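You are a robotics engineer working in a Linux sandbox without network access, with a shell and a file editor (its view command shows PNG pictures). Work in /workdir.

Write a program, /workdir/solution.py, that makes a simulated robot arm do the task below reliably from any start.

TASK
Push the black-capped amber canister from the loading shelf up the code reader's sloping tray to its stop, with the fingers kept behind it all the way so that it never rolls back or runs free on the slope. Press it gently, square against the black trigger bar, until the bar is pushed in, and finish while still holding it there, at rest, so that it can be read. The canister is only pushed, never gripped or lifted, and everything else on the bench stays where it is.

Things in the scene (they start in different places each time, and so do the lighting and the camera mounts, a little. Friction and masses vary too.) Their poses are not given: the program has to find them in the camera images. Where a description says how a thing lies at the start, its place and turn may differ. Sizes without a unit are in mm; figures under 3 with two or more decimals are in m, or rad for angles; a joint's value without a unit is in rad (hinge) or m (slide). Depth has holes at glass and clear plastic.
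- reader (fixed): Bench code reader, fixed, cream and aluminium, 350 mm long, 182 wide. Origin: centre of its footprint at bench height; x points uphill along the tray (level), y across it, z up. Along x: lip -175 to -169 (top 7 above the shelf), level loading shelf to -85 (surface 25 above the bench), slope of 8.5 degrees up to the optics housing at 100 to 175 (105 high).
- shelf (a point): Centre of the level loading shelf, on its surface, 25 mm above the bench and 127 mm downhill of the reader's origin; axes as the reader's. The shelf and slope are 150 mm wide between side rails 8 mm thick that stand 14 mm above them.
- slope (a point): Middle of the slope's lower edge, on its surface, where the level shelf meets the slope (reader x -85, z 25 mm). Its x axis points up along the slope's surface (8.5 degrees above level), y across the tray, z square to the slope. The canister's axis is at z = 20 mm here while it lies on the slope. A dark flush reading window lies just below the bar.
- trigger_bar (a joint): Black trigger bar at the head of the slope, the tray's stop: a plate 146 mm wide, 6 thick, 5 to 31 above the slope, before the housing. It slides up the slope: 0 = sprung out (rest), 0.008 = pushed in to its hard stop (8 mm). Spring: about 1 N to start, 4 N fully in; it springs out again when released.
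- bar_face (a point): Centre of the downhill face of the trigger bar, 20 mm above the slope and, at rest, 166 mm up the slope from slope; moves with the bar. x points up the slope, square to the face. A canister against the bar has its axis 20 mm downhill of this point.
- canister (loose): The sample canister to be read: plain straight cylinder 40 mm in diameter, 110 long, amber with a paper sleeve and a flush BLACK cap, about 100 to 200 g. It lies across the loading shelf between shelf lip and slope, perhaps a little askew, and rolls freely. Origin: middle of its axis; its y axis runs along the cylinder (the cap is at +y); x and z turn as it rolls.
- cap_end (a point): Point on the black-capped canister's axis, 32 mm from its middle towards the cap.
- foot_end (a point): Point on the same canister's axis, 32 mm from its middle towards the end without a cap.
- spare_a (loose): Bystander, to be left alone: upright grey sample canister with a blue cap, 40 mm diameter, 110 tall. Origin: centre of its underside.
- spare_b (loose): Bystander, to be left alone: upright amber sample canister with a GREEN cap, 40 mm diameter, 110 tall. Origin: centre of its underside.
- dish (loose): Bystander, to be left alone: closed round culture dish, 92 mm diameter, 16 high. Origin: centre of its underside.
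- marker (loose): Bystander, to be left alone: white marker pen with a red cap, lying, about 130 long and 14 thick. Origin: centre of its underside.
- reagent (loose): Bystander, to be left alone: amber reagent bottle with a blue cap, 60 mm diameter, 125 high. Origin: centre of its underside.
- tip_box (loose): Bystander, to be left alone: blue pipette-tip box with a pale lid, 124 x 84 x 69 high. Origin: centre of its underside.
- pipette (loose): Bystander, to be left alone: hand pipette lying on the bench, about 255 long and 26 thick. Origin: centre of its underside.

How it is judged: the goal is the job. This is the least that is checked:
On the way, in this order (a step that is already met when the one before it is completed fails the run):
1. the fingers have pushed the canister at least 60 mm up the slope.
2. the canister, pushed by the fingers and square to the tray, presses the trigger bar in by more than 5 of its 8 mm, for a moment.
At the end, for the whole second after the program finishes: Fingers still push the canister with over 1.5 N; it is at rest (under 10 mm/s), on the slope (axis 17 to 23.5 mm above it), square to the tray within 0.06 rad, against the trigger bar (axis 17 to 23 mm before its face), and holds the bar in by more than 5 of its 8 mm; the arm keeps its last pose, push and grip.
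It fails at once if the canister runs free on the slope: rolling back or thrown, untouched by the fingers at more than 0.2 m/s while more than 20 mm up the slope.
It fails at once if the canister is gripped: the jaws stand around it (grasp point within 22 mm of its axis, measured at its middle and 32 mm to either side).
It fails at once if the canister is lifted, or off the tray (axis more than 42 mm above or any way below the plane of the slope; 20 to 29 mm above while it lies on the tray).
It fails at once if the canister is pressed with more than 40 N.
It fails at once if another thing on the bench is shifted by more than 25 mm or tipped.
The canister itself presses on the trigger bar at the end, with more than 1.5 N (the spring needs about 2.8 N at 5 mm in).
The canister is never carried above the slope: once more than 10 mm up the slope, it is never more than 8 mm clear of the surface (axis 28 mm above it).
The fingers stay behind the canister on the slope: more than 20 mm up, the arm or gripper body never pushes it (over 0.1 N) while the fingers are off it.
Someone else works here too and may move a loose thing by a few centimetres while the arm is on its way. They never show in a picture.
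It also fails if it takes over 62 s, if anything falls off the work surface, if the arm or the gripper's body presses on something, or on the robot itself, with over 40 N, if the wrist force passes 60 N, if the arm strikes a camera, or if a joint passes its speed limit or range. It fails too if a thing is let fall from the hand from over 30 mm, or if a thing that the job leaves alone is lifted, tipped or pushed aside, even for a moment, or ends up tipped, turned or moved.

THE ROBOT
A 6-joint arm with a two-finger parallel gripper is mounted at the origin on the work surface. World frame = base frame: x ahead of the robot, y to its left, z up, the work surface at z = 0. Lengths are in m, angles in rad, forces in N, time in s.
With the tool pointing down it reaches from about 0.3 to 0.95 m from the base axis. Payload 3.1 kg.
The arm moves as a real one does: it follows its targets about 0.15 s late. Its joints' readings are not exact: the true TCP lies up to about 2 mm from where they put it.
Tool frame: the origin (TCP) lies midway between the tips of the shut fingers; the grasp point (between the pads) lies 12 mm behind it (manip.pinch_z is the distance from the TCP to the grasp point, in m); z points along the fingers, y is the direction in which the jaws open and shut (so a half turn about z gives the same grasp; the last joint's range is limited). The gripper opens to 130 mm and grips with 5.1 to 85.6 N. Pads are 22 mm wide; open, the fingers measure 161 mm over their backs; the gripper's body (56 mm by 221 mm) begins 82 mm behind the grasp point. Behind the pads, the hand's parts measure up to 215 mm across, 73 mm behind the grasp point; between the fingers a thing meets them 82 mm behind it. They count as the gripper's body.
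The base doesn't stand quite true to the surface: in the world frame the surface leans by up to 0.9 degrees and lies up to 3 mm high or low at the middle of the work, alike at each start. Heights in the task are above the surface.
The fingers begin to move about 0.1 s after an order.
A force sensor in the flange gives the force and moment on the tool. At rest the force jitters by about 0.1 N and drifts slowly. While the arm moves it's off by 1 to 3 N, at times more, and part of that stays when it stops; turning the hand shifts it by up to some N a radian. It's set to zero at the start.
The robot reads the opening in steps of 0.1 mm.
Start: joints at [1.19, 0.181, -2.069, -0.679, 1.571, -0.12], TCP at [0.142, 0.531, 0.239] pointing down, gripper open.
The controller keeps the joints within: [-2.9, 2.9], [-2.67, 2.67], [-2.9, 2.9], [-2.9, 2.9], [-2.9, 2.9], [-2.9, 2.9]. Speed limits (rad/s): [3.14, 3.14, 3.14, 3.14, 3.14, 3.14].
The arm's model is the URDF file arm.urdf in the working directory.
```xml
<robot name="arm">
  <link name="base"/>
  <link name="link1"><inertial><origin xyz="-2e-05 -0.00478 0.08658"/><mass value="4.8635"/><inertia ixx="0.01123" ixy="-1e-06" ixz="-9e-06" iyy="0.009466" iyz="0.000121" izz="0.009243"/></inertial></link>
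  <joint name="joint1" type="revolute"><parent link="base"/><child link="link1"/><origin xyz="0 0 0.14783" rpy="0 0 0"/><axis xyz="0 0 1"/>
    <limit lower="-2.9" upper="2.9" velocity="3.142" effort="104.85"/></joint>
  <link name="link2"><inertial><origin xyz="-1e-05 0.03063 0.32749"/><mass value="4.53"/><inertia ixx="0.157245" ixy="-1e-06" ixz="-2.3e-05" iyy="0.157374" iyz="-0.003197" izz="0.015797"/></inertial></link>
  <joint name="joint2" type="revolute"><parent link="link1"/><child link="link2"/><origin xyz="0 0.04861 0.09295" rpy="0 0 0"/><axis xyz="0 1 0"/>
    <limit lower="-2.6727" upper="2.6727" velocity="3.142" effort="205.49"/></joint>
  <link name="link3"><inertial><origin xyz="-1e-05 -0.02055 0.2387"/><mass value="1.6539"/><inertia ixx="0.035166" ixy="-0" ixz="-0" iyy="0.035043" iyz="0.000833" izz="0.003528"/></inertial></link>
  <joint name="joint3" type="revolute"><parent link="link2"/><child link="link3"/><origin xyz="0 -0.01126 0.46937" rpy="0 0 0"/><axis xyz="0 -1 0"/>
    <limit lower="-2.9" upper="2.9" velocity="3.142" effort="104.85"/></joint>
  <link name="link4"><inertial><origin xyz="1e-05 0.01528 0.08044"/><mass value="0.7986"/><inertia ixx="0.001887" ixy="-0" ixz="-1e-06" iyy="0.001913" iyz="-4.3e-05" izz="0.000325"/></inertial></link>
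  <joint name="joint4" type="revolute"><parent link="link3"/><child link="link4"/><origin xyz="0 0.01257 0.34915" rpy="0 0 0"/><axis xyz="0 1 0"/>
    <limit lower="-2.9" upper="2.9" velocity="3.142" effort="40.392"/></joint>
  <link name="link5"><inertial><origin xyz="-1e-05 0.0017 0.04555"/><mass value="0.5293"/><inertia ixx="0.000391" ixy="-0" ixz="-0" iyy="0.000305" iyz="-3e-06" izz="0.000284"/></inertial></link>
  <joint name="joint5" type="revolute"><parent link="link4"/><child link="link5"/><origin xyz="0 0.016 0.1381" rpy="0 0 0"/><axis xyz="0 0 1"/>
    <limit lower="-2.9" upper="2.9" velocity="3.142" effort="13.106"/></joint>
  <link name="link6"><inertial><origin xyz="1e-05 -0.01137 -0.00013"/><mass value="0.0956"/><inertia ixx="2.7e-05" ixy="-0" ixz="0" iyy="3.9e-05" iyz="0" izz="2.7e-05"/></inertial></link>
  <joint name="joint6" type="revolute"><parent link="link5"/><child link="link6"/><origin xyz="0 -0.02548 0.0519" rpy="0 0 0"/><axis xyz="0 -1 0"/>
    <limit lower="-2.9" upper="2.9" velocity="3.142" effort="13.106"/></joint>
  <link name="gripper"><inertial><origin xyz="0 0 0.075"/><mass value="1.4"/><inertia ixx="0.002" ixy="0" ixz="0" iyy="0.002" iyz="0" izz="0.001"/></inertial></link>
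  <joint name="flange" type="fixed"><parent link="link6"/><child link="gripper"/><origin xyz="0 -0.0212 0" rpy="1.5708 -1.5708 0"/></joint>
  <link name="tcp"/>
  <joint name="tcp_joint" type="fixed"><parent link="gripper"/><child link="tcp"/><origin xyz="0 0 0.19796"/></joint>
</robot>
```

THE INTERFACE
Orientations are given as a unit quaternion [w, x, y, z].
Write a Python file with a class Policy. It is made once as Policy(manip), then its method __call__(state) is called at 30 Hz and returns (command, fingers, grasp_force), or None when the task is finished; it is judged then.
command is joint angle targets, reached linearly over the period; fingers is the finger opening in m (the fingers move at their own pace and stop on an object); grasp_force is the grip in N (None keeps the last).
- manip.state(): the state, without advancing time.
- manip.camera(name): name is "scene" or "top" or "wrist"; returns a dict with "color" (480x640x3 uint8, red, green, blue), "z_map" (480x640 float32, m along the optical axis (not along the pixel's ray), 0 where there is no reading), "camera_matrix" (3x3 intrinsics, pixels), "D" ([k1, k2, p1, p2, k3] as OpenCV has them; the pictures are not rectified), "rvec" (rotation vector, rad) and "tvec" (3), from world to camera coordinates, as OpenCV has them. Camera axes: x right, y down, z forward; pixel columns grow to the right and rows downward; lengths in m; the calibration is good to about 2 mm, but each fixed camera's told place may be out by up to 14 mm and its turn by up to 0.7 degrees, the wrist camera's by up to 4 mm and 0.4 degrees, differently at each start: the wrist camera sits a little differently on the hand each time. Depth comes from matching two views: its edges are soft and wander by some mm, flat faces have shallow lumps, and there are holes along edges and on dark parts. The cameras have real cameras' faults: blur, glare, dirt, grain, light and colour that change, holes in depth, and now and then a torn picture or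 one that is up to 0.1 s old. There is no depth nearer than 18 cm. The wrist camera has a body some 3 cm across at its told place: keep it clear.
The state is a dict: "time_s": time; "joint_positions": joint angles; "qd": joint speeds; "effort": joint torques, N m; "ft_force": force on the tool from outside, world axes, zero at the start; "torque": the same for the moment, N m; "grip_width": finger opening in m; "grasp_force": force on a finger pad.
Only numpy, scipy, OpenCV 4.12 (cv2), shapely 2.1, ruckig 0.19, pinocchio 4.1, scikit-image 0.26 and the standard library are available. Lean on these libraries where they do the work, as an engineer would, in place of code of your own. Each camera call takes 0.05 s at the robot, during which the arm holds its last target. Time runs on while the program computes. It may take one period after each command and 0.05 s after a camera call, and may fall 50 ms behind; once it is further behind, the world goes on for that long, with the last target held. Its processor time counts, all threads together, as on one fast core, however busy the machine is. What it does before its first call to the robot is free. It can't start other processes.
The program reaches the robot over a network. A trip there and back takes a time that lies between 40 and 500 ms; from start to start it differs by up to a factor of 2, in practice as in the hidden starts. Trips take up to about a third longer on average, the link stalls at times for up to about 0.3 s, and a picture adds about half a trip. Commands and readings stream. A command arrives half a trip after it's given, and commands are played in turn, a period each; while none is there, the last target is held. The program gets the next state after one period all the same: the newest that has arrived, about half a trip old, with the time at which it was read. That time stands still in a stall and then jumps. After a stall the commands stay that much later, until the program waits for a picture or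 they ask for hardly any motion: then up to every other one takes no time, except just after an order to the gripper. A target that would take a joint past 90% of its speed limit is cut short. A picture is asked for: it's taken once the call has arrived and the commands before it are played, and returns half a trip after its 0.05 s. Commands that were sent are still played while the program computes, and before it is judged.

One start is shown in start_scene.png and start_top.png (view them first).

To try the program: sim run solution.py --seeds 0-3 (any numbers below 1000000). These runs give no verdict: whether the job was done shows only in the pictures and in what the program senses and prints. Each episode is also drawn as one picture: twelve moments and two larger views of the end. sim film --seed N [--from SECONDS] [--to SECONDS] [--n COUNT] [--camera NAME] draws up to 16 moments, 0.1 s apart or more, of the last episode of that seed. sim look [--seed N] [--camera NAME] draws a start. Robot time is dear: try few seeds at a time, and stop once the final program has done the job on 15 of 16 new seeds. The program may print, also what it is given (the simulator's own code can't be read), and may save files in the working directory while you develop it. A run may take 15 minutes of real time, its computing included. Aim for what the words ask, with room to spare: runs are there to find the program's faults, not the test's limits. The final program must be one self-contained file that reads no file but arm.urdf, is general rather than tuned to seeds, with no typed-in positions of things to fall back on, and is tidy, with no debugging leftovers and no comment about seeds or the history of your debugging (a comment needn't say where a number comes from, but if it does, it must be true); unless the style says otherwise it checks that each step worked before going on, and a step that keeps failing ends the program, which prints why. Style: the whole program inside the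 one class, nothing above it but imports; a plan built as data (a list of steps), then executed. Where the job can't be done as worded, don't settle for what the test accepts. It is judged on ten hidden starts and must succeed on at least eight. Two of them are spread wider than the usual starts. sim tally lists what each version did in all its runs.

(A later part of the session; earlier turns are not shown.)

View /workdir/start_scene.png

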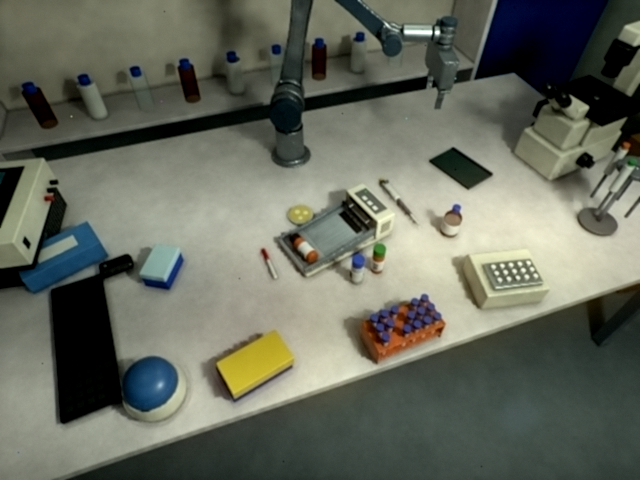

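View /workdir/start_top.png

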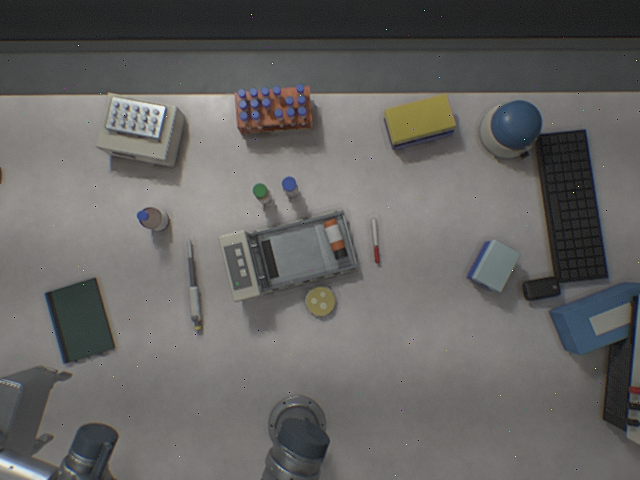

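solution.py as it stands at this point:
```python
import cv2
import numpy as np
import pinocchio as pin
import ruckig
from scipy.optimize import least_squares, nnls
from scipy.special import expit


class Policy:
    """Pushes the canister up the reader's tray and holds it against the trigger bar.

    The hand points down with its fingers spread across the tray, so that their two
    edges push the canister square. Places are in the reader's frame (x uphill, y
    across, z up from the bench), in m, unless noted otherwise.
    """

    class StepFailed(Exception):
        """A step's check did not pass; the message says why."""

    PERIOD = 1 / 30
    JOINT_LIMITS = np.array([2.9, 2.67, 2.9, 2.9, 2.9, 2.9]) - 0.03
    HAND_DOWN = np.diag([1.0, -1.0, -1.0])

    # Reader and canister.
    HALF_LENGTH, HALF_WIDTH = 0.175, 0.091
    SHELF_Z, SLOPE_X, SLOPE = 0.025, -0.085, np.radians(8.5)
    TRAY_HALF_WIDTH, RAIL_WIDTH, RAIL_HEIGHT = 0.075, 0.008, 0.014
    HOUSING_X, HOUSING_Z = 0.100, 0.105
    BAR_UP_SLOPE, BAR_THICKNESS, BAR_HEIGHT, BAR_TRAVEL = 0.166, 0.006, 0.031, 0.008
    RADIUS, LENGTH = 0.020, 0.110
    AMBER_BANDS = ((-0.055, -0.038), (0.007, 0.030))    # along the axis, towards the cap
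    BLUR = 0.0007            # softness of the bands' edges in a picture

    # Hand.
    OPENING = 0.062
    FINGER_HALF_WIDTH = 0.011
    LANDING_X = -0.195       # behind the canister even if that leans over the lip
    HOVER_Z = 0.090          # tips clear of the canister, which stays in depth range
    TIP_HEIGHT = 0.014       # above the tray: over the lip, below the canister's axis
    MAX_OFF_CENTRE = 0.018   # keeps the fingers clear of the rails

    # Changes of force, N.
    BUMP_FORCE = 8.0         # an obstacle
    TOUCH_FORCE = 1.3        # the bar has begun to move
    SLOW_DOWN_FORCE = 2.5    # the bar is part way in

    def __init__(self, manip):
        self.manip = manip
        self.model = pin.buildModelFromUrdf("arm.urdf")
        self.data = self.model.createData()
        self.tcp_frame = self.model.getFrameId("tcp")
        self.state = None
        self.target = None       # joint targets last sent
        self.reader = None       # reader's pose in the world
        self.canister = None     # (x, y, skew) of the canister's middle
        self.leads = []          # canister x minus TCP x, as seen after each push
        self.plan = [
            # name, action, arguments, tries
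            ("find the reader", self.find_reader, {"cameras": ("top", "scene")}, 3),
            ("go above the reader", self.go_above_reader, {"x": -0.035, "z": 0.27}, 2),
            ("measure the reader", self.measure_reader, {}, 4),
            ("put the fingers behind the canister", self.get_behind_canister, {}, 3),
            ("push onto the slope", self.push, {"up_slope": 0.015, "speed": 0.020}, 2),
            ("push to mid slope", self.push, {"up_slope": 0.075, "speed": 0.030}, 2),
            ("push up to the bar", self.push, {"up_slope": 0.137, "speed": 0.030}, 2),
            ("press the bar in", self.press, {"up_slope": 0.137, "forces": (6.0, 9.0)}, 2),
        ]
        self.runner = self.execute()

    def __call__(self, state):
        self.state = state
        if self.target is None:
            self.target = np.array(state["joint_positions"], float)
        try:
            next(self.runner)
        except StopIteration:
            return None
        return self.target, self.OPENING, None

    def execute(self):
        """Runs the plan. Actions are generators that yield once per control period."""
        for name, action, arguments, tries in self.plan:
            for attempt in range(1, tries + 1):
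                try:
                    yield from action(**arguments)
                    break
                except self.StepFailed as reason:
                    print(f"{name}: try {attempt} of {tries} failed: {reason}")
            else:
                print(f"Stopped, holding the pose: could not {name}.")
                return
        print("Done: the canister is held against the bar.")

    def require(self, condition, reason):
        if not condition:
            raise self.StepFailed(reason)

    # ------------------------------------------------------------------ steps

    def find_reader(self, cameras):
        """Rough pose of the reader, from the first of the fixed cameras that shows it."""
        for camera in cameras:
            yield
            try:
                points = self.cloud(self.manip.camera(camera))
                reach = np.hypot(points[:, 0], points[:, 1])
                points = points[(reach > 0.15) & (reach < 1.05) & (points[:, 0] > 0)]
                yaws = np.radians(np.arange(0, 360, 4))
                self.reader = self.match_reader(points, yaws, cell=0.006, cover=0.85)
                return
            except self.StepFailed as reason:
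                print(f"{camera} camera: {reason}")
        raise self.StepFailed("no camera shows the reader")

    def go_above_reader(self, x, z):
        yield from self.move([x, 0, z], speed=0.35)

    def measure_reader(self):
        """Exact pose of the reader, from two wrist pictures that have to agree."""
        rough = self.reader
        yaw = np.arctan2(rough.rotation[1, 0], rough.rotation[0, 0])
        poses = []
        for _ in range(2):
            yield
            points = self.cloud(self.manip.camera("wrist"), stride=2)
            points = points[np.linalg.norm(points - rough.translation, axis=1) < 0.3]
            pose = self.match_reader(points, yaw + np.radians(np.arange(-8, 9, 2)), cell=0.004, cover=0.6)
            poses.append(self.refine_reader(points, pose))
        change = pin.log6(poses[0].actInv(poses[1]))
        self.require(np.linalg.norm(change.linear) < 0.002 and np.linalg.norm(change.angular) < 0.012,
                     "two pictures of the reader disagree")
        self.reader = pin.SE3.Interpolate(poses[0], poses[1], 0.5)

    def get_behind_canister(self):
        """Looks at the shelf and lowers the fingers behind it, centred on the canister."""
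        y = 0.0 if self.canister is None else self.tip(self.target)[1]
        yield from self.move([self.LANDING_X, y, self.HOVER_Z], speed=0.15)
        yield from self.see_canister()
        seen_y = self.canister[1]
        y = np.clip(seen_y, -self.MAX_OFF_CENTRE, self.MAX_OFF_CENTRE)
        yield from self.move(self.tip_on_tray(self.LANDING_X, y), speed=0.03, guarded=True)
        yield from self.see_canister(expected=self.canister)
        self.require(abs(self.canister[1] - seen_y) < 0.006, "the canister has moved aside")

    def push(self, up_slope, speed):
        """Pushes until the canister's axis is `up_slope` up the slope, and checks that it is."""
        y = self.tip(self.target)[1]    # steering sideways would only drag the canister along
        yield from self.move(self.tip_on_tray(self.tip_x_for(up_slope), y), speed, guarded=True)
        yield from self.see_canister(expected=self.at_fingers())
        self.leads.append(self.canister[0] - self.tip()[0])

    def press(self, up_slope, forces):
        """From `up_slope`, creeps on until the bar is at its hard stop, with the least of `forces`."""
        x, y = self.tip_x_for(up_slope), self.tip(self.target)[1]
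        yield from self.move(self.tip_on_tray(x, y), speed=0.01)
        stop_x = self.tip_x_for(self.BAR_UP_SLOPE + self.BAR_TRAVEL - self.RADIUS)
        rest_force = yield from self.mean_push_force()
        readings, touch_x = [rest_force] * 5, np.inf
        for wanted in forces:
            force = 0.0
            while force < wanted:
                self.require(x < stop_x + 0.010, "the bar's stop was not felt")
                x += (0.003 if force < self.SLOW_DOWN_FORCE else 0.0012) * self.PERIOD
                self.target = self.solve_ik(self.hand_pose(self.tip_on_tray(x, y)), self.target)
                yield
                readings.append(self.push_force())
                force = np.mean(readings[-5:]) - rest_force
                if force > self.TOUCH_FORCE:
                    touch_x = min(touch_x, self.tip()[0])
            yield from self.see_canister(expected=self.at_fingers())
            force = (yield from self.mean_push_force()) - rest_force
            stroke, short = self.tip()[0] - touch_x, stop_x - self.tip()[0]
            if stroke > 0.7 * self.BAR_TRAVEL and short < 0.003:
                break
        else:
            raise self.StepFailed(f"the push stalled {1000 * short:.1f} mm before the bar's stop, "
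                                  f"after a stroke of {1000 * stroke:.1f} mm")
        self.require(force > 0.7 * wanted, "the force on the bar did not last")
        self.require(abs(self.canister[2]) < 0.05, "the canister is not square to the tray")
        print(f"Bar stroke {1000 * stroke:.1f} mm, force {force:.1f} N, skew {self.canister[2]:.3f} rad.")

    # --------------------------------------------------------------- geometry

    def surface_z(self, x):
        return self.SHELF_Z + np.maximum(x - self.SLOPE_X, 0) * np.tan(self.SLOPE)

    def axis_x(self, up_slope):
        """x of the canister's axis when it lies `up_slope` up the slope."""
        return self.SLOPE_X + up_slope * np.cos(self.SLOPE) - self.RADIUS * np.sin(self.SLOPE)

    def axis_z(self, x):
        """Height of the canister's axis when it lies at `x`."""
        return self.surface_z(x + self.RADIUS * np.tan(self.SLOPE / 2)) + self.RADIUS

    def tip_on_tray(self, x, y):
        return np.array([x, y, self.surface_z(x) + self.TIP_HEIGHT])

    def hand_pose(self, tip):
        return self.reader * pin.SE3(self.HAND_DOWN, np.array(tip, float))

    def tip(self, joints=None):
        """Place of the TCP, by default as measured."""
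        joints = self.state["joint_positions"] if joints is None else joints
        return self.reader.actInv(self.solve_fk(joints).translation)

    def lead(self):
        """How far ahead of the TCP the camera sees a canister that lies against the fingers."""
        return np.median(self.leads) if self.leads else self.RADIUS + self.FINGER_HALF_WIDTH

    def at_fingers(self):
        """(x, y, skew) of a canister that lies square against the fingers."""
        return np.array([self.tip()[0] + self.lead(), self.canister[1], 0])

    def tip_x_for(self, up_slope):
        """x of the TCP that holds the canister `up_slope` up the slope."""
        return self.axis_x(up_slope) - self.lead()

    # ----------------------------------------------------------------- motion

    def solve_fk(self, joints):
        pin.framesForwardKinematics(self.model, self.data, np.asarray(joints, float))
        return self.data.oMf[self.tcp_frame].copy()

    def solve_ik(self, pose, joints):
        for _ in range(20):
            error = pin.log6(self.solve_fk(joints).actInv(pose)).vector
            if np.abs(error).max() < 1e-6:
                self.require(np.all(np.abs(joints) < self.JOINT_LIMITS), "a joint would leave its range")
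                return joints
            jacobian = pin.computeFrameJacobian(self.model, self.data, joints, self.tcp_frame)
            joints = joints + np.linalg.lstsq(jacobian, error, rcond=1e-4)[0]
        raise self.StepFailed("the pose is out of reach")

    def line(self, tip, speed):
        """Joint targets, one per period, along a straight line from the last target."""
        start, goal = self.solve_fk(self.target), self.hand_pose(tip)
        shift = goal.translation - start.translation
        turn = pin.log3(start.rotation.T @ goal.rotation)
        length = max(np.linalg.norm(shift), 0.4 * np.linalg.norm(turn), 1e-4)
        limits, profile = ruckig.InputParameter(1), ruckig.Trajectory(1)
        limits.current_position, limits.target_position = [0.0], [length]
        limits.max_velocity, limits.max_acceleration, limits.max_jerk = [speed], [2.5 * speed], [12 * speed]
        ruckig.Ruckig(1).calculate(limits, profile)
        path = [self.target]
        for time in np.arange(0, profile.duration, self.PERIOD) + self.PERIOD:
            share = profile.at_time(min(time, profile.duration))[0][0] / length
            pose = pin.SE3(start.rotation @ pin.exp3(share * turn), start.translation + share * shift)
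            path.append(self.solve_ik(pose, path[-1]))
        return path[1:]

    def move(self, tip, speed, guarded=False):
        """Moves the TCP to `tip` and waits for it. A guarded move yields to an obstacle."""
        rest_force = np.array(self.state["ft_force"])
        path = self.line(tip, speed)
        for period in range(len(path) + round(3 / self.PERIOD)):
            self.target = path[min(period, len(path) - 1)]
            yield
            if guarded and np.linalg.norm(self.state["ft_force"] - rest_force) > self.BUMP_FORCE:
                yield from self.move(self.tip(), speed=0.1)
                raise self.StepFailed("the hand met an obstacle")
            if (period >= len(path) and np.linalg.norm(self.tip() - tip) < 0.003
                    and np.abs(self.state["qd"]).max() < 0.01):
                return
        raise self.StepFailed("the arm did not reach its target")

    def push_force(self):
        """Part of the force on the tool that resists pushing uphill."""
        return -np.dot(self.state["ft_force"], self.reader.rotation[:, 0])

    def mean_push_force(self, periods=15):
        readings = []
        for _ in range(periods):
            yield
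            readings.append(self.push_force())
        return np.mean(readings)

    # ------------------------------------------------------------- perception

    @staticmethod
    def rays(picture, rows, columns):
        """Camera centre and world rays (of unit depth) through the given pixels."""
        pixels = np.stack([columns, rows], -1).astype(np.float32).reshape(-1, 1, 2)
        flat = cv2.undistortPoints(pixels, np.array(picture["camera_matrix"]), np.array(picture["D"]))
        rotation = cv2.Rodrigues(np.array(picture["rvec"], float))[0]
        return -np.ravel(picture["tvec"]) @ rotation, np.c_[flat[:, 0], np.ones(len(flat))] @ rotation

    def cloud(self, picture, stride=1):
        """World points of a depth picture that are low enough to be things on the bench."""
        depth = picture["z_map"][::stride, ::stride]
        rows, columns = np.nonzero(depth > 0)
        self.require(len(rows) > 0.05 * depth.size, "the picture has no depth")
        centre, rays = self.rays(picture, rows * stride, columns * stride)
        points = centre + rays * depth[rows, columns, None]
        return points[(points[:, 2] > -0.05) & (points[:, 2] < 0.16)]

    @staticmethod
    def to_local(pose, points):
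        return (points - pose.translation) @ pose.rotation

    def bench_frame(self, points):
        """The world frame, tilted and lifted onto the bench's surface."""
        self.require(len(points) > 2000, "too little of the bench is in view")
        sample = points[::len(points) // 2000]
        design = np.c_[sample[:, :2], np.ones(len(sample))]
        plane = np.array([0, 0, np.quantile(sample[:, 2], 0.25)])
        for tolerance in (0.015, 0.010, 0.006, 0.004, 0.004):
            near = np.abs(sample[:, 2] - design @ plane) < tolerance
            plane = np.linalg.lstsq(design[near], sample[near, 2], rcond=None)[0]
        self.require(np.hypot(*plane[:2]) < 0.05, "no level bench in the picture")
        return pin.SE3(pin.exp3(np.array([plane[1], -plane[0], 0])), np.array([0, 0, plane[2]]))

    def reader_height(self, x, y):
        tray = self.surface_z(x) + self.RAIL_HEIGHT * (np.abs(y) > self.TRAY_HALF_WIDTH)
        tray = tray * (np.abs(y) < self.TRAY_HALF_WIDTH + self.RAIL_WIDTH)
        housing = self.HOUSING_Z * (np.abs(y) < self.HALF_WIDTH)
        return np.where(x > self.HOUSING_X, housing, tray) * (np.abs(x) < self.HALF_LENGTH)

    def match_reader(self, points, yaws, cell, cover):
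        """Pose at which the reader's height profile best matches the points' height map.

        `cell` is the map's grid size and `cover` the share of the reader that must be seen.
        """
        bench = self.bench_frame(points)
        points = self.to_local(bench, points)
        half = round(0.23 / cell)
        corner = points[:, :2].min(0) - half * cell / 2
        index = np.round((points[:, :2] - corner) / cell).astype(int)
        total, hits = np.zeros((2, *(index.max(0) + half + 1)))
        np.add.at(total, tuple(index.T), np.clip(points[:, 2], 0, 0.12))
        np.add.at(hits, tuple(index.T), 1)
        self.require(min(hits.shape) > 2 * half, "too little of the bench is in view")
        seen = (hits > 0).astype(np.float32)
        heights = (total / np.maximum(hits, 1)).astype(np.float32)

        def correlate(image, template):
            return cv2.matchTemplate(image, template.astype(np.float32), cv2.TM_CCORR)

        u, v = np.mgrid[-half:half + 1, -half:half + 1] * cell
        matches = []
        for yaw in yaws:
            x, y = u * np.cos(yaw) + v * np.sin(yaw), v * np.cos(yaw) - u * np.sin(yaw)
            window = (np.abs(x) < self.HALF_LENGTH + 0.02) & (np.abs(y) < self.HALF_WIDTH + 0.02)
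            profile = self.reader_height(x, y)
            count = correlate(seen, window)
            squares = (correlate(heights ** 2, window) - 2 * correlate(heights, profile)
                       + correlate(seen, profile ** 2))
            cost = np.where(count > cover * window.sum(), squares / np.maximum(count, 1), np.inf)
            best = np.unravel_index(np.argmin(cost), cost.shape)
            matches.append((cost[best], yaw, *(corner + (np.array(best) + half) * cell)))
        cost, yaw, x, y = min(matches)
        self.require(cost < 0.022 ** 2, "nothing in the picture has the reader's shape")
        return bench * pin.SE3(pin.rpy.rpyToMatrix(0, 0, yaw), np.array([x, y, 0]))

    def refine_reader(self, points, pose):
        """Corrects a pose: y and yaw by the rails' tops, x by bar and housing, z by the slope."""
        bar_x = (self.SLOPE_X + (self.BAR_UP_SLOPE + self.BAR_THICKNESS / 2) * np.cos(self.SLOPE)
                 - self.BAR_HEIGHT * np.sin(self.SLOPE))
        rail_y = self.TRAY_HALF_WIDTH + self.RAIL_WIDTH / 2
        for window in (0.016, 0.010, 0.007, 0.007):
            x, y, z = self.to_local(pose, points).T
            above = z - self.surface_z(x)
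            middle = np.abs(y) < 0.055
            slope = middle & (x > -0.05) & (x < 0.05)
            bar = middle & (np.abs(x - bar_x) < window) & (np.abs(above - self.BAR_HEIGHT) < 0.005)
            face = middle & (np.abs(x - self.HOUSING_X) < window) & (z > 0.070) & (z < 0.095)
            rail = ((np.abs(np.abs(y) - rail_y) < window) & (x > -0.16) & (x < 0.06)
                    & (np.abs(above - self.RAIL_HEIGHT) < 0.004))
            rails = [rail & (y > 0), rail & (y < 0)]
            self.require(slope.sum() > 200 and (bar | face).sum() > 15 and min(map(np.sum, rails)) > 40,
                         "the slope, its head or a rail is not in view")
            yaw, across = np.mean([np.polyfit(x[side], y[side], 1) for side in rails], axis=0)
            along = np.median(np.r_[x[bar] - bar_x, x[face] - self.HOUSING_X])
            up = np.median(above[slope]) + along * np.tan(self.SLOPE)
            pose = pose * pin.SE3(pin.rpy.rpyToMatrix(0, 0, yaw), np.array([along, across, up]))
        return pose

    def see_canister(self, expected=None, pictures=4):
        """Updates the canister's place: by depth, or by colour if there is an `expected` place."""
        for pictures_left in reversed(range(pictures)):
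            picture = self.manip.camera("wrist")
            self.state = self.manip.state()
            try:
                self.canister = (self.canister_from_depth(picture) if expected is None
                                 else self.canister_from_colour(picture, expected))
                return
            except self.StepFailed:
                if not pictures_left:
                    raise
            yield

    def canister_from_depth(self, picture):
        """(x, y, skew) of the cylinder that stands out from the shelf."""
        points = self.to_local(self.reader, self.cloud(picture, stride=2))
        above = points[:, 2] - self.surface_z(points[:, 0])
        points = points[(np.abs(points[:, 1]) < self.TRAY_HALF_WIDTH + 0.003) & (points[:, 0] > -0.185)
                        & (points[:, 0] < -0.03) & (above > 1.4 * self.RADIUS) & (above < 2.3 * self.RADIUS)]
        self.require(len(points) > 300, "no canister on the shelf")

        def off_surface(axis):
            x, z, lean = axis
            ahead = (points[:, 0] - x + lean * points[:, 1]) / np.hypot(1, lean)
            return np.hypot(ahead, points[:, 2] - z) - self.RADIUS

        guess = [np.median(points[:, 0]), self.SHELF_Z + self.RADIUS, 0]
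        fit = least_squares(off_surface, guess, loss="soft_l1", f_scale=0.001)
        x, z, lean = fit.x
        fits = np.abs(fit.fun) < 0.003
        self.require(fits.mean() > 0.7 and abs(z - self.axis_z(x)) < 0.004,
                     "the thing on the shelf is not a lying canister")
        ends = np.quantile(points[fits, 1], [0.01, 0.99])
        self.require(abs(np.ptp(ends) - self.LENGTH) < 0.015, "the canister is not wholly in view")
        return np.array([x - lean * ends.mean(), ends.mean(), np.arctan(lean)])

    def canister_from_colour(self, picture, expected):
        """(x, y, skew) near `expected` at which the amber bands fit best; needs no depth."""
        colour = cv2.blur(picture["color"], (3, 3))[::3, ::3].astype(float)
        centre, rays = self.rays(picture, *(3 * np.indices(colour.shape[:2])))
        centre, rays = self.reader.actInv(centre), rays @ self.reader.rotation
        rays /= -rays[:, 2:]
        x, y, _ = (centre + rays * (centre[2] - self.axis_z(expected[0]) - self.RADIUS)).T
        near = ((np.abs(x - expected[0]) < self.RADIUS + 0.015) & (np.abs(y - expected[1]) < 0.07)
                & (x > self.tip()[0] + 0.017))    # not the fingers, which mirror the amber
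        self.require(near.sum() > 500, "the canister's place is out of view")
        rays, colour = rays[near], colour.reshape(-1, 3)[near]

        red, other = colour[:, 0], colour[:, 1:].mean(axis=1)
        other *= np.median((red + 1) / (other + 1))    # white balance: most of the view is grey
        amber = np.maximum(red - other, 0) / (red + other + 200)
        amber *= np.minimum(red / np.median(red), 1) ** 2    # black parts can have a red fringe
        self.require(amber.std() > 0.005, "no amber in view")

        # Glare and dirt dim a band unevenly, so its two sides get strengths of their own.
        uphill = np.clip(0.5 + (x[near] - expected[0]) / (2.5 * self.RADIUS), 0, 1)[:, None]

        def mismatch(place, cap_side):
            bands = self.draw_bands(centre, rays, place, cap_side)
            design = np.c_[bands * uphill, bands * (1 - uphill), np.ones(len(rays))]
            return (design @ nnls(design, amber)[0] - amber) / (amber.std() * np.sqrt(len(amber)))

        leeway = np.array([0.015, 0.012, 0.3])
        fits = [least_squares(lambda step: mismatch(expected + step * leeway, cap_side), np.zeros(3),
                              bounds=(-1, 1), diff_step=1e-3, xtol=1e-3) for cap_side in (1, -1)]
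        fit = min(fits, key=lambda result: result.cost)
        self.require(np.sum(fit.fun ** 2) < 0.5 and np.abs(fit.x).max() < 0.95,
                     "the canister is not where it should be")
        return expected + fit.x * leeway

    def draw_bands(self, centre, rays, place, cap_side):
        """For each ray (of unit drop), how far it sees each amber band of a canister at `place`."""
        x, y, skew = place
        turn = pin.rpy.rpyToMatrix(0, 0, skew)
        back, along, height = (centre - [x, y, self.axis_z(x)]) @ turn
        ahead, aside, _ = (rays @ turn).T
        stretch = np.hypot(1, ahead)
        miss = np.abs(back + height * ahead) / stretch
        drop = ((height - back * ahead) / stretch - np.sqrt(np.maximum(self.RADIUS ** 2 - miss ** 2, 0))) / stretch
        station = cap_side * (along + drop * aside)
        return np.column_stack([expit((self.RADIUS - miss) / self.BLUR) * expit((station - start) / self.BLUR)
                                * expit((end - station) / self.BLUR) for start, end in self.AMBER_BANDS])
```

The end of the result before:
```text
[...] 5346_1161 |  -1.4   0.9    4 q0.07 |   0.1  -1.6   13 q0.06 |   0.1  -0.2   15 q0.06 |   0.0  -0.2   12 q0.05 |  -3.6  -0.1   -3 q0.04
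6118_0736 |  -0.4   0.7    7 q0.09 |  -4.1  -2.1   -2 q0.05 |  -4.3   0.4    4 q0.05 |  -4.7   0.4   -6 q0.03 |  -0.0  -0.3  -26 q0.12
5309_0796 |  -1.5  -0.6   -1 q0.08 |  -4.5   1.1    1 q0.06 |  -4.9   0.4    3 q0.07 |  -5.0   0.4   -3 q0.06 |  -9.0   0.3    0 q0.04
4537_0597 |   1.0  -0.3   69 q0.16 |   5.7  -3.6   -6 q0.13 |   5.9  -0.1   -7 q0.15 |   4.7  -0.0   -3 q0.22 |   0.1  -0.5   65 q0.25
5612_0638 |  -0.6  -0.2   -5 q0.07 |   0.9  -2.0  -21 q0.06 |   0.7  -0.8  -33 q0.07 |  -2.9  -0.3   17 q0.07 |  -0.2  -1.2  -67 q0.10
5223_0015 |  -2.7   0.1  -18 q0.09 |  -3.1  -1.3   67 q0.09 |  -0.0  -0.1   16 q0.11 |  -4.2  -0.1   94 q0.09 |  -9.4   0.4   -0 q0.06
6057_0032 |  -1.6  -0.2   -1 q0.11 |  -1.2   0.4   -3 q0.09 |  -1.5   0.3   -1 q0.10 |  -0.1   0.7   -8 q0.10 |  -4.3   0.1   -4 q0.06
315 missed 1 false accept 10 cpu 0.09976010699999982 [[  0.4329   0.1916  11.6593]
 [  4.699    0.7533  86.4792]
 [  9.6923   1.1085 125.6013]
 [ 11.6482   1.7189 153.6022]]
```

```bash
cd /workdir; python - <<'E'
s=open('solution.py').read()
def rep(a,b):
    global s
    assert a in s,a
    s=s.replace(a,b)
rep('''        # Glare and dirt dim a band unevenly, so its two sides get strengths of their own.
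        uphill = np.clip(0.5 + (x[near] - expected[0]) / (2.5 * self.RADIUS), 0, 1)[:, None]

''','')
rep("np.c_[bands * uphill, bands * (1 - uphill), np.ones","np.c_[bands, np.ones")
rep("np.minimum(red / np.median(red), 1) ** 2","np.minimum(2 * red / np.median(red), 1) ** 2")
rep('''            if stroke > 0.7''','''            # A skewed canister would also bring the bar to its stop early.
            if stroke > 0.7''')
rep("abs(self.canister[2]) < 0.05,","abs(self.canister[2]) < 0.06,")
rep("np.sum(fit.fun ** 2) < 0.5","np.sum(fit.fun ** 2) < 0.55")
open('solution.py','w').write(s)
E
OMP_NUM_THREADS=1 OPENBLAS_NUM_THREADS=1 python t3.py; awk 'length>115' solution.py
```

```text
5856_0123 |   0.3  -0.5   -1 q0.07 |  -1.2   0.2   -1 q0.05
6200_0057 |   0.7   0.0   -7 q0.10 |  -4.0   0.6   -2 q0.06 |  -4.3   0.6   -2 q0.06
5831_0276 |   0.2  -0.2  -12 q0.08 |  -1.3  -0.4   -3 q0.07 |  -1.4  -0.1   -8 q0.08 |  -0.6   0.0  -12 q0.08 |  -4.3  -0.3   -2 q0.06
5856_0123 |   0.3  -0.5   -1 q0.07 |  -1.2   0.3   -1 q0.05 |  -1.0   0.2   -1 q0.06 |  -0.0   0.1   -8 q0.05 |  -4.8   0.3   -2 q0.04
5831_0475 |   0.1   0.1   -3 q0.09 |  -1.3  -4.3   -4 q0.08 |  -1.6  -3.8    2 q0.09 |   0.0  -3.4   -9 q0.10
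4802_0252 |  -0.4  -0.5   -3 q0.06 |  -2.0  -2.9    0 q0.07 |  -1.3  -2.5   -1 q0.07 |  -1.6  -2.2  -10 q0.04 |  -4.3  -0.4    3 q0.03
5055_0964 |   0.1   0.1   -2 q0.08 |  -6.3  -2.4  -13 q0.05 |  -6.3  -2.0  -14 q0.05 |  -5.7  -1.8  -22 q0.04 |  -9.2   0.0  -25 q0.04
5057_0402 |   0.0  -0.4   -2 q0.08 |  -4.4  -0.6   -5 q0.03 |  -4.4  -0.5   -7 q0.03 |  -3.8  -0.3   -6 q0.04 |  -7.1  -0.1   -4 q0.02
5345_0693 |  -0.1  -0.6   -5 q0.08 |  -1.9  -1.9   -2 q0.07 |  -2.1   0.4   -4 q0.09 |  -1.3   0.3  -19 q0.08 |  -5.1   0.0   -2 q0.04
5897_0863 |   0.1  -0.2   -8 q0.09 |  -3.3   0.8    2 q0.04 |  -3.4   0.0    1 q0.05 |  -2.5  -0.1   -7 q0.04 |  -6.0  -0.0   -3 q0.02
5346_1161 |   0.1   0.8   -6 q0.07 |   0.8  -1.7   -2 q0.05 |   0.6  -0.3    2 q0.05 |   0.9  -0.3    4 q0.04 |  -2.8  -0.2   -6 q0.05
6118_0736 |  -0.4   0.6   -8 q0.07 |  -3.6  -2.3   -0 q0.05 |  -3.7   0.2   -3 q0.05 |  -4.1   0.2  -12 q0.04 |  -6.0  -0.1   -3 q0.03
5309_0796 |  -0.5  -0.6   -7 q0.07 |  -4.4   1.2   -7 q0.05 |  -4.7   0.5   -3 q0.06 |  -4.1   0.4  -12 q0.06 |  -7.3   0.4   -3 q0.04
4537_0597 |  -0.3  -0.0   -4 q0.15 |   3.2  -3.4    1 q0.16 |   3.1   0.1    3 q0.18 |   4.7   0.1    7 q0.31 |   1.9  -0.4   11 q0.30
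5612_0638 |  -0.1  -0.1   -6 q0.06 |  -0.3  -1.8   32 q0.07 |  -0.1  -0.7   21 q0.08 |  -1.5  -0.2   36 q0.07 |  -5.5  -0.8   35 q0.08
5223_0015 |  -0.2  -0.1    3 q0.13 |  -5.5  -0.6  -28 q0.10 |  -5.5   0.4  -28 q0.09 |  -4.9   0.5  -30 q0.09 |  -8.2   0.7  -51 q0.08
6057_0032 |  -0.1  -0.3   -0 q0.09 |  -0.0   0.4   -2 q0.08 |  -0.7   0.3   11 q0.08 |   0.8   0.7   -7 q0.09 |  -3.6   0.1   -2 q0.07
314 missed 2 false accept 10 cpu 0.061335987000000536 [[  0.2947   0.1443   7.2899]
 [  1.4912   0.6401  56.1522]
 [  2.2496   1.0455  77.8578]
 [  2.5432   1.4185 132.9544]]
```

```bash
cd /workdir; sim run solution.py --seeds 200-207 | grep -v drawn
```

```text
seed 200: ran (33.12 s, 0.36 s of it while the program computed)
  peaks (forces smoothed over 0.04 s; joint_speed as a share of its limit): {'wrist_N': 8.04, 'joint_speed': 0.25}
  printed:
    Bar stroke 8.4 mm, force 7.1 N, skew 0.031 rad.
    Done: the canister is held against the bar.
seed 201: ran (31.79 s, 0.38 s of it while the program computed)
  peaks (forces smoothed over 0.04 s; joint_speed as a share of its limit): {'wrist_N': 7.77, 'joint_speed': 0.29}
  printed:
    Bar stroke 6.8 mm, force 6.9 N, skew -0.005 rad.
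    Done: the canister is held against the bar.
seed 202: ran (33.14 s, 0.38 s of it while the program computed)
  peaks (forces smoothed over 0.04 s; joint_speed as a share of its limit): {'wrist_N': 7.52, 'joint_speed': 0.38}
  printed:
    Bar stroke 8.5 mm, force 7.1 N, skew -0.011 rad.
    Done: the canister is held against the bar.
seed 203: ran (33.52 s, 0.38 s of it while the program computed)
  peaks (forces smoothed over 0.04 s; joint_speed as a share of its limit): {'wrist_N': 7.93, 'joint_speed': 0.25}
  printed:
    Bar stroke 8.2 mm, force 6.7 N, skew -0.006 rad.
    Done: the canister is held against the bar.
seed 204: ran (34.63 s, 0.37 s of it while the program computed)
  peaks (forces smoothed over 0.04 s; joint_speed as a share of its limit): {'wrist_N': 8.14, 'joint_speed': 0.29}
  printed:
    Bar stroke 8.5 mm, force 7.4 N, skew -0.003 rad.
    Done: the canister is held against the bar.
seed 205: ran (33.29 s, 0.42 s of it while the program computed)
  peaks (forces smoothed over 0.04 s; joint_speed as a share of its limit): {'wrist_N': 7.9, 'joint_speed': 0.22}
  printed:
    Bar stroke 7.7 mm, force 6.8 N, skew -0.006 rad.
    Done: the canister is held against the bar.
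seed 206: ran (32.69 s, 0.43 s of it while the program computed)
  peaks (forces smoothed over 0.04 s; joint_speed as a share of its limit): {'wrist_N': 7.92, 'joint_speed': 0.31}
  printed:
    Bar stroke 8.3 mm, force 7.2 N, skew -0.003 rad.
    Done: the canister is held against the bar.
seed 207: ran (33.67 s, 0.44 s of it while the program computed)
  peaks (forces smoothed over 0.04 s; joint_speed as a share of its limit): {'wrist_N': 8.05, 'joint_speed': 0.36}
  printed:
    Bar stroke 7.3 mm, force 6.9 N, skew -0.008 rad.
    Done: the canister is held against the bar.
8 run
```

```bash
cd /workdir; sim run solution.py --seeds 208-215 | grep -v drawn; sim tally; python - <<'E'
import cv2,glob,numpy as np
t=[]
for s in range(200,216):
    im=cv2.imread(sorted(glob.glob(f'pics/film_*_{s}.png'))[-1]);t.append(cv2.resize(im[675:,:600],(480,360)))
cv2.imwrite('m.png',np.vstack([np.hstack(t[i:i+4]) for i in range(0,16,4)]))
E
sim film --seed 200 --from 9 --to 33 --n 16 --camera wrist
```

View /workdir/m.png

```text
seed 208: ran (31.96 s, 0.37 s of it while the program computed)
  peaks (forces smoothed over 0.04 s; joint_speed as a share of its limit): {'wrist_N': 7.63, 'joint_speed': 0.28}
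  printed:
    Bar stroke 7.4 mm, force 6.7 N, skew -0.002 rad.
    Done: the canister is held against the bar.
seed 209: ran (32.12 s, 0.4 s of it while the program computed)
  peaks (forces smoothed over 0.04 s; joint_speed as a share of its limit): {'wrist_N': 8.1, 'joint_speed': 0.25}
  printed:
    Bar stroke 8.3 mm, force 6.9 N, skew -0.001 rad.
    Done: the canister is held against the bar.
seed 210: ran (32.97 s, 0.38 s of it while the program computed)
  peaks (forces smoothed over 0.04 s; joint_speed as a share of its limit): {'wrist_N': 8.03, 'joint_speed': 0.37}
  printed:
    Bar stroke 8.0 mm, force 7.3 N, skew 0.002 rad.
    Done: the canister is held against the bar.
seed 211: ran (32.34 s, 0.39 s of it while the program computed)
  peaks (forces smoothed over 0.04 s; joint_speed as a share of its limit): {'wrist_N': 7.71, 'joint_speed': 0.35}
  printed:
    Bar stroke 7.7 mm, force 7.2 N, skew -0.020 rad.
    Done: the canister is held against the bar.
seed 212: ran (33.3 s, 0.39 s of it while the program computed)
  peaks (forces smoothed over 0.04 s; joint_speed as a share of its limit): {'wrist_N': 7.28, 'joint_speed': 0.31}
  printed:
    Bar stroke 7.0 mm, force 6.6 N, skew 0.003 rad.
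    Done: the canister is held against the bar.
seed 213: ran (31.93 s, 0.36 s of it while the program computed)
  peaks (forces smoothed over 0.04 s; joint_speed as a share of its limit): {'wrist_N': 8.17, 'joint_speed': 0.28}
  printed:
    Bar stroke 6.0 mm, force 6.7 N, skew -0.002 rad.
    Done: the canister is held against the bar.
seed 214: ran (33.83 s, 0.37 s of it while the program computed)
  peaks (forces smoothed over 0.04 s; joint_speed as a share of its limit): {'wrist_N': 7.8, 'joint_speed': 0.38}
  printed:
    Bar stroke 8.0 mm, force 7.3 N, skew -0.009 rad.
    Done: the canister is held against the bar.
seed 215: ran (34.12 s, 0.38 s of it while the program computed)
  peaks (forces smoothed over 0.04 s; joint_speed as a share of its limit): {'wrist_N': 7.63, 'joint_speed': 0.33}
  printed:
    Bar stroke 8.4 mm, force 7.0 N, skew 0.005 rad.
    Done: the canister is held against the bar.
8 run
version 1, probe0.py: 1 runs, on seeds 0; peak wrist force 0 N, highest fall 0 mm, largest shift of a thing to be left alone 0 mm
version 2, probe1.py: 3 runs, on seeds 1-3; peak wrist force 2 N, highest fall 0 mm, largest shift of a thing to be left alone 0 mm
version 3, dev.py: 2 runs, on seeds 2-3; peak wrist force 2 N, highest fall 0 mm, largest shift of a thing to be left alone 0 mm
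version 4, dev.py: 2 runs, on seeds 3-4; peak wrist force 9 N, highest fall 0 mm, largest shift of a thing to be left alone 0 mm
version 5, dev.py: 4 runs, on seeds 10-13; peak wrist force 9 N, highest fall 0 mm, largest shift of a thing to be left alone 0 mm
version 6, dev.py: 6 runs, on seeds 20-25; peak wrist force 8 N, highest fall 0 mm, largest shift of a thing to be left alone 0 mm
version 7, solution.py: 8 runs, on seeds 100-107; peak wrist force 8 N, highest fall 0 mm, largest shift of a thing to be left alone 0 mm
version 8, dev.py: 3 runs, on seeds 102,104,106; peak wrist force 8 N, highest fall 0 mm, largest shift of a thing to be left alone 0 mm
version 9, solution.py as it stands: 16 runs, on seeds 200-215; peak wrist force 8 N, highest fall 0 mm, largest shift of a thing to be left alone 0 mm
picture: /workdir/pics/part_0_200.png
```

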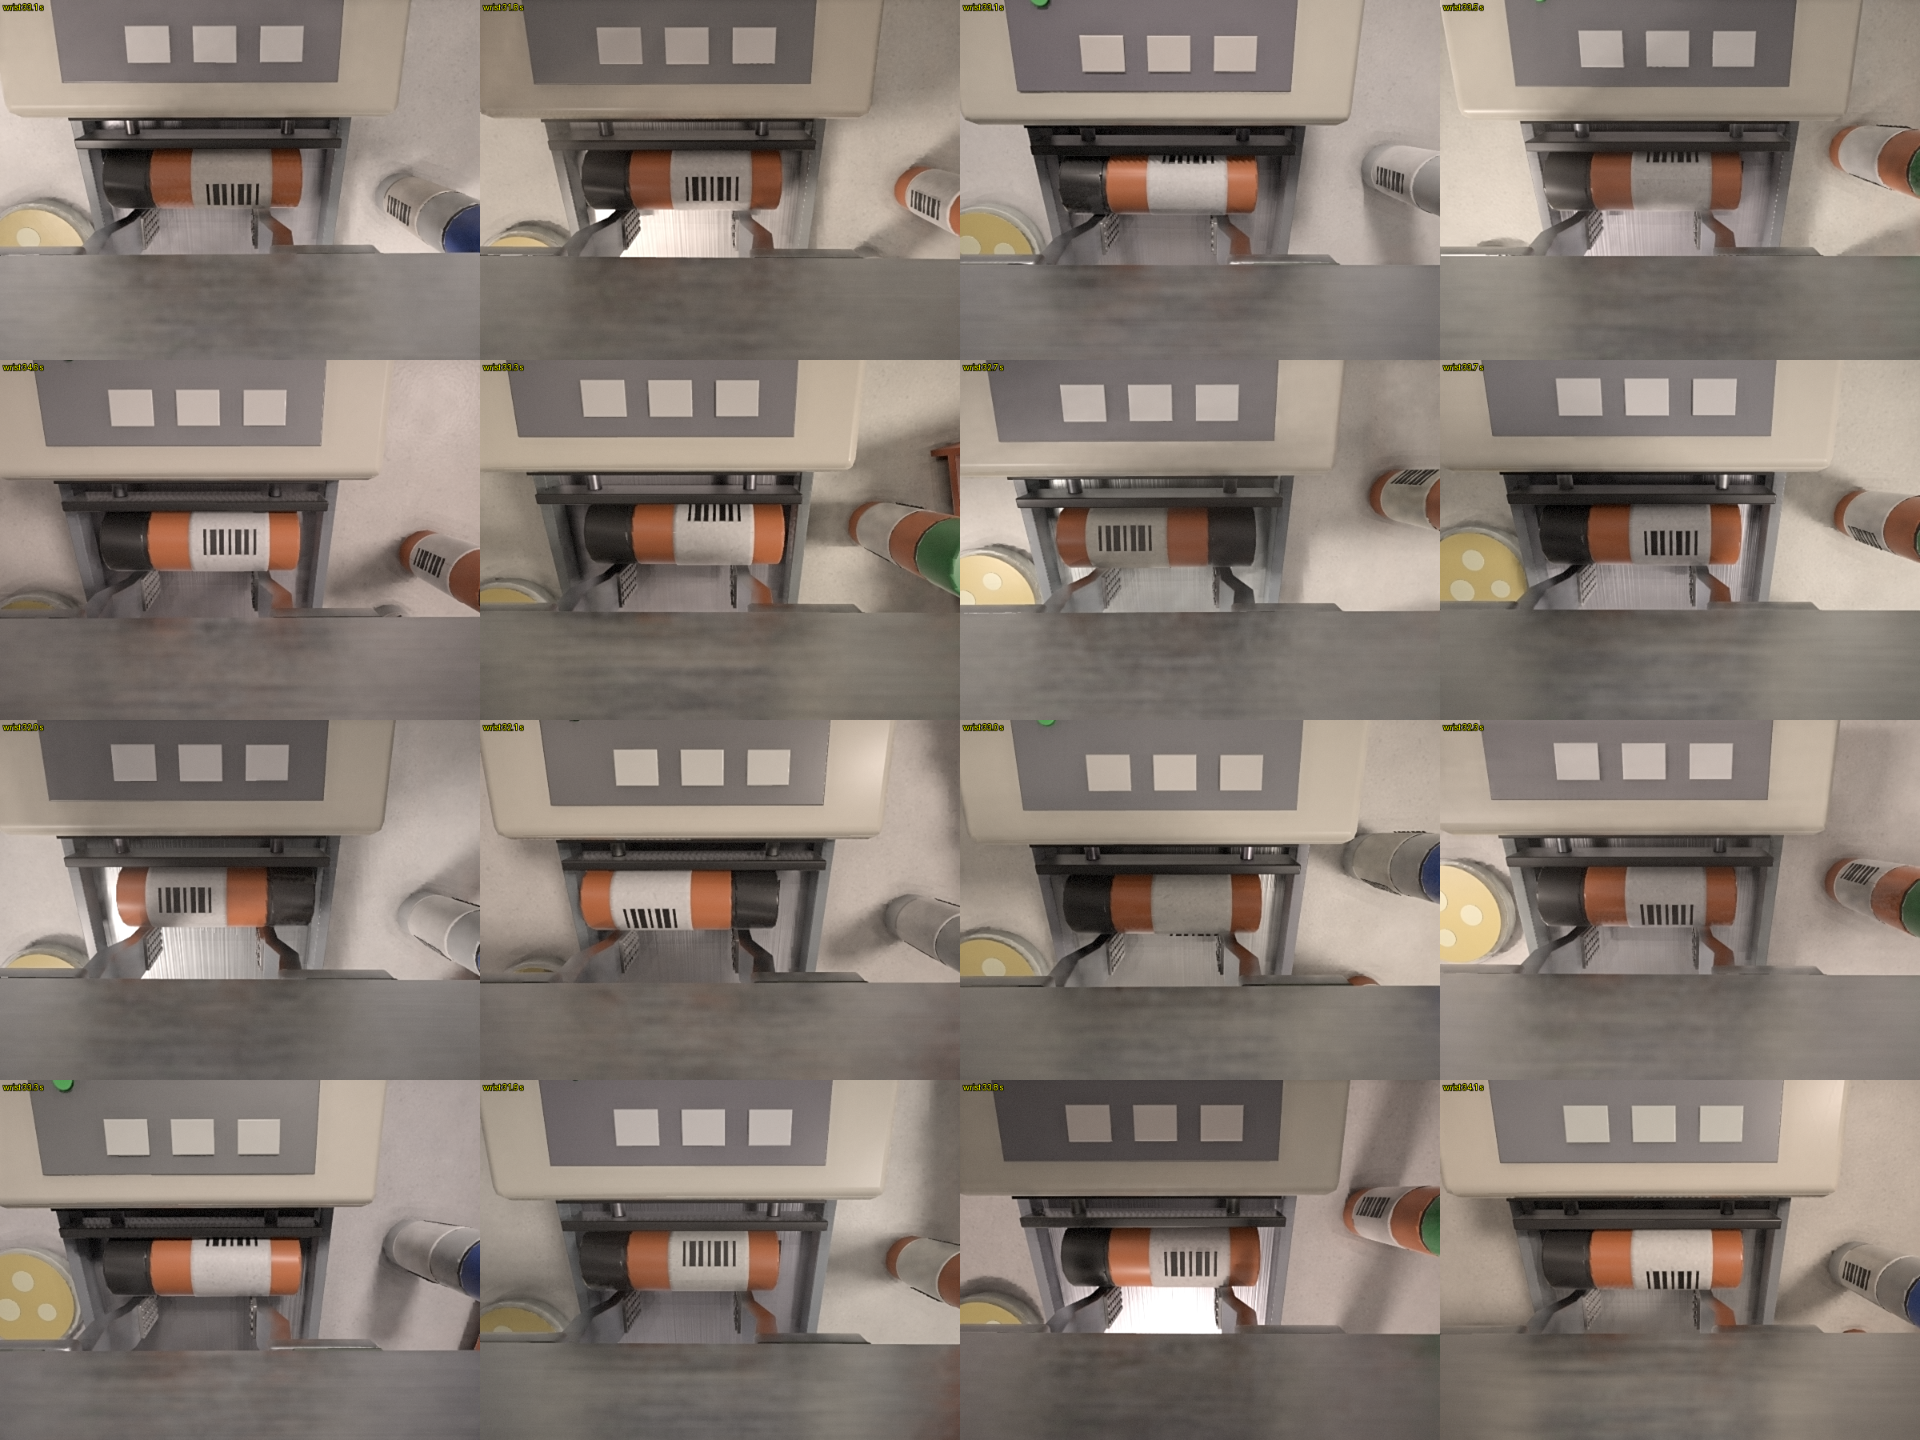

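View /workdir/pics/part_0_200.png

```bash
cd /workdir; rm -rf data dev.py mkdev.sh probe?.py t?.py ut.py lg.py pv.py m.png m?.png __pycache__; ls; sed -n '1,9p;108,165p' solution.py; grep -n "gap\|lane\|seed" solution.py
```

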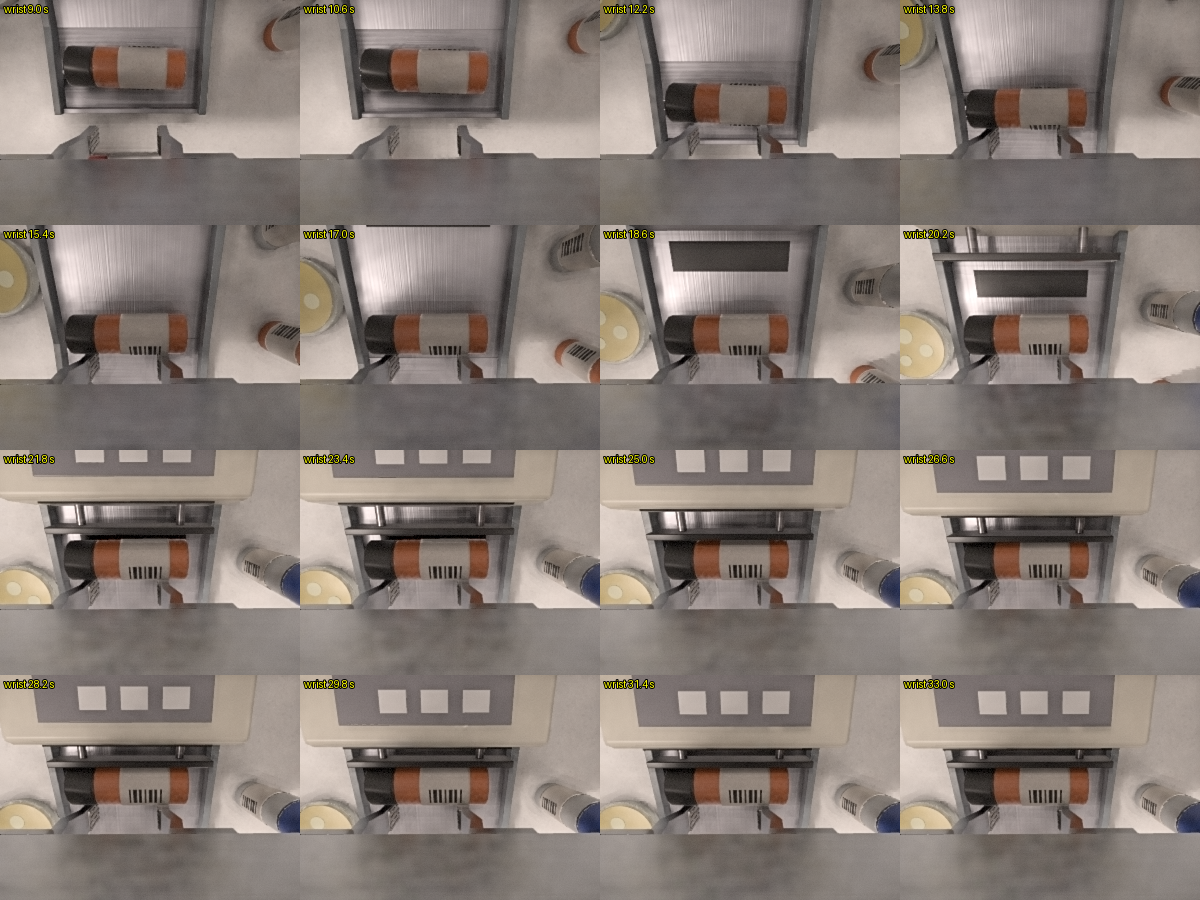

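```text
arm.urdf
pics
solution.py
start_scene.png
start_top.png
import cv2
import numpy as np
import pinocchio as pin
import ruckig
from scipy.optimize import least_squares, nnls
from scipy.special import expit


class Policy:
                yaws = np.radians(np.arange(0, 360, 4))
                self.reader = self.match_reader(points, yaws, cell=0.006, cover=0.85)
                return
            except self.StepFailed as reason:
                print(f"{camera} camera: {reason}")
        raise self.StepFailed("no camera shows the reader")

    def go_above_reader(self, x, z):
        yield from self.move([x, 0, z], speed=0.35)

    def measure_reader(self):
        """Exact pose of the reader, from two wrist pictures that have to agree."""
        rough = self.reader
        yaw = np.arctan2(rough.rotation[1, 0], rough.rotation[0, 0])
        poses = []
        for _ in range(2):
            yield
            points = self.cloud(self.manip.camera("wrist"), stride=2)
            points = points[np.linalg.norm(points - rough.translation, axis=1) < 0.3]
            pose = self.match_reader(points, yaw + np.radians(np.arange(-8, 9, 2)), cell=0.004, cover=0.6)
            poses.append(self.refine_reader(points, pose))
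        change = pin.log6(poses[0].actInv(poses[1]))
        self.require(np.linalg.norm(change.linear) < 0.002 and np.linalg.norm(change.angular) < 0.012,
                     "two pictures of the reader disagree")
        self.reader = pin.SE3.Interpolate(poses[0], poses[1], 0.5)

    def get_behind_canister(self):
        """Looks at the shelf and lowers the fingers behind it, centred on the canister."""
        y = 0.0 if self.canister is None else self.tip(self.target)[1]
        yield from self.move([self.LANDING_X, y, self.HOVER_Z], speed=0.15)
        yield from self.see_canister()
        seen_y = self.canister[1]
        y = np.clip(seen_y, -self.MAX_OFF_CENTRE, self.MAX_OFF_CENTRE)
        yield from self.move(self.tip_on_tray(self.LANDING_X, y), speed=0.03, guarded=True)
        yield from self.see_canister(expected=self.canister)
        self.require(abs(self.canister[1] - seen_y) < 0.006, "the canister has moved aside")

    def push(self, up_slope, speed):
        """Pushes until the canister's axis is `up_slope` up the slope, and checks that it is."""
        y = self.tip(self.target)[1]    # steering sideways would only drag the canister along
        yield from self.move(self.tip_on_tray(self.tip_x_for(up_slope), y), speed, guarded=True)
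        yield from self.see_canister(expected=self.at_fingers())
        self.leads.append(self.canister[0] - self.tip()[0])

    def press(self, up_slope, forces):
        """From `up_slope`, creeps on until the bar is at its hard stop, with the least of `forces`."""
        x, y = self.tip_x_for(up_slope), self.tip(self.target)[1]
        yield from self.move(self.tip_on_tray(x, y), speed=0.01)
        stop_x = self.tip_x_for(self.BAR_UP_SLOPE + self.BAR_TRAVEL - self.RADIUS)
        rest_force = yield from self.mean_push_force()
        readings, touch_x = [rest_force] * 5, np.inf
        for wanted in forces:
            force = 0.0
            while force < wanted:
                self.require(x < stop_x + 0.010, "the bar's stop was not felt")
                x += (0.003 if force < self.SLOW_DOWN_FORCE else 0.0012) * self.PERIOD
                self.target = self.solve_ik(self.hand_pose(self.tip_on_tray(x, y)), self.target)
                yield
306:        plane = np.array([0, 0, np.quantile(sample[:, 2], 0.25)])
308:            near = np.abs(sample[:, 2] - design @ plane) < tolerance
309:            plane = np.linalg.lstsq(design[near], sample[near, 2], rcond=None)[0]
310:        self.require(np.hypot(*plane[:2]) < 0.05, "no level bench in the picture")
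311:        return pin.SE3(pin.exp3(np.array([plane[1], -plane[0], 0])), np.array([0, 0, plane[2]]))
```

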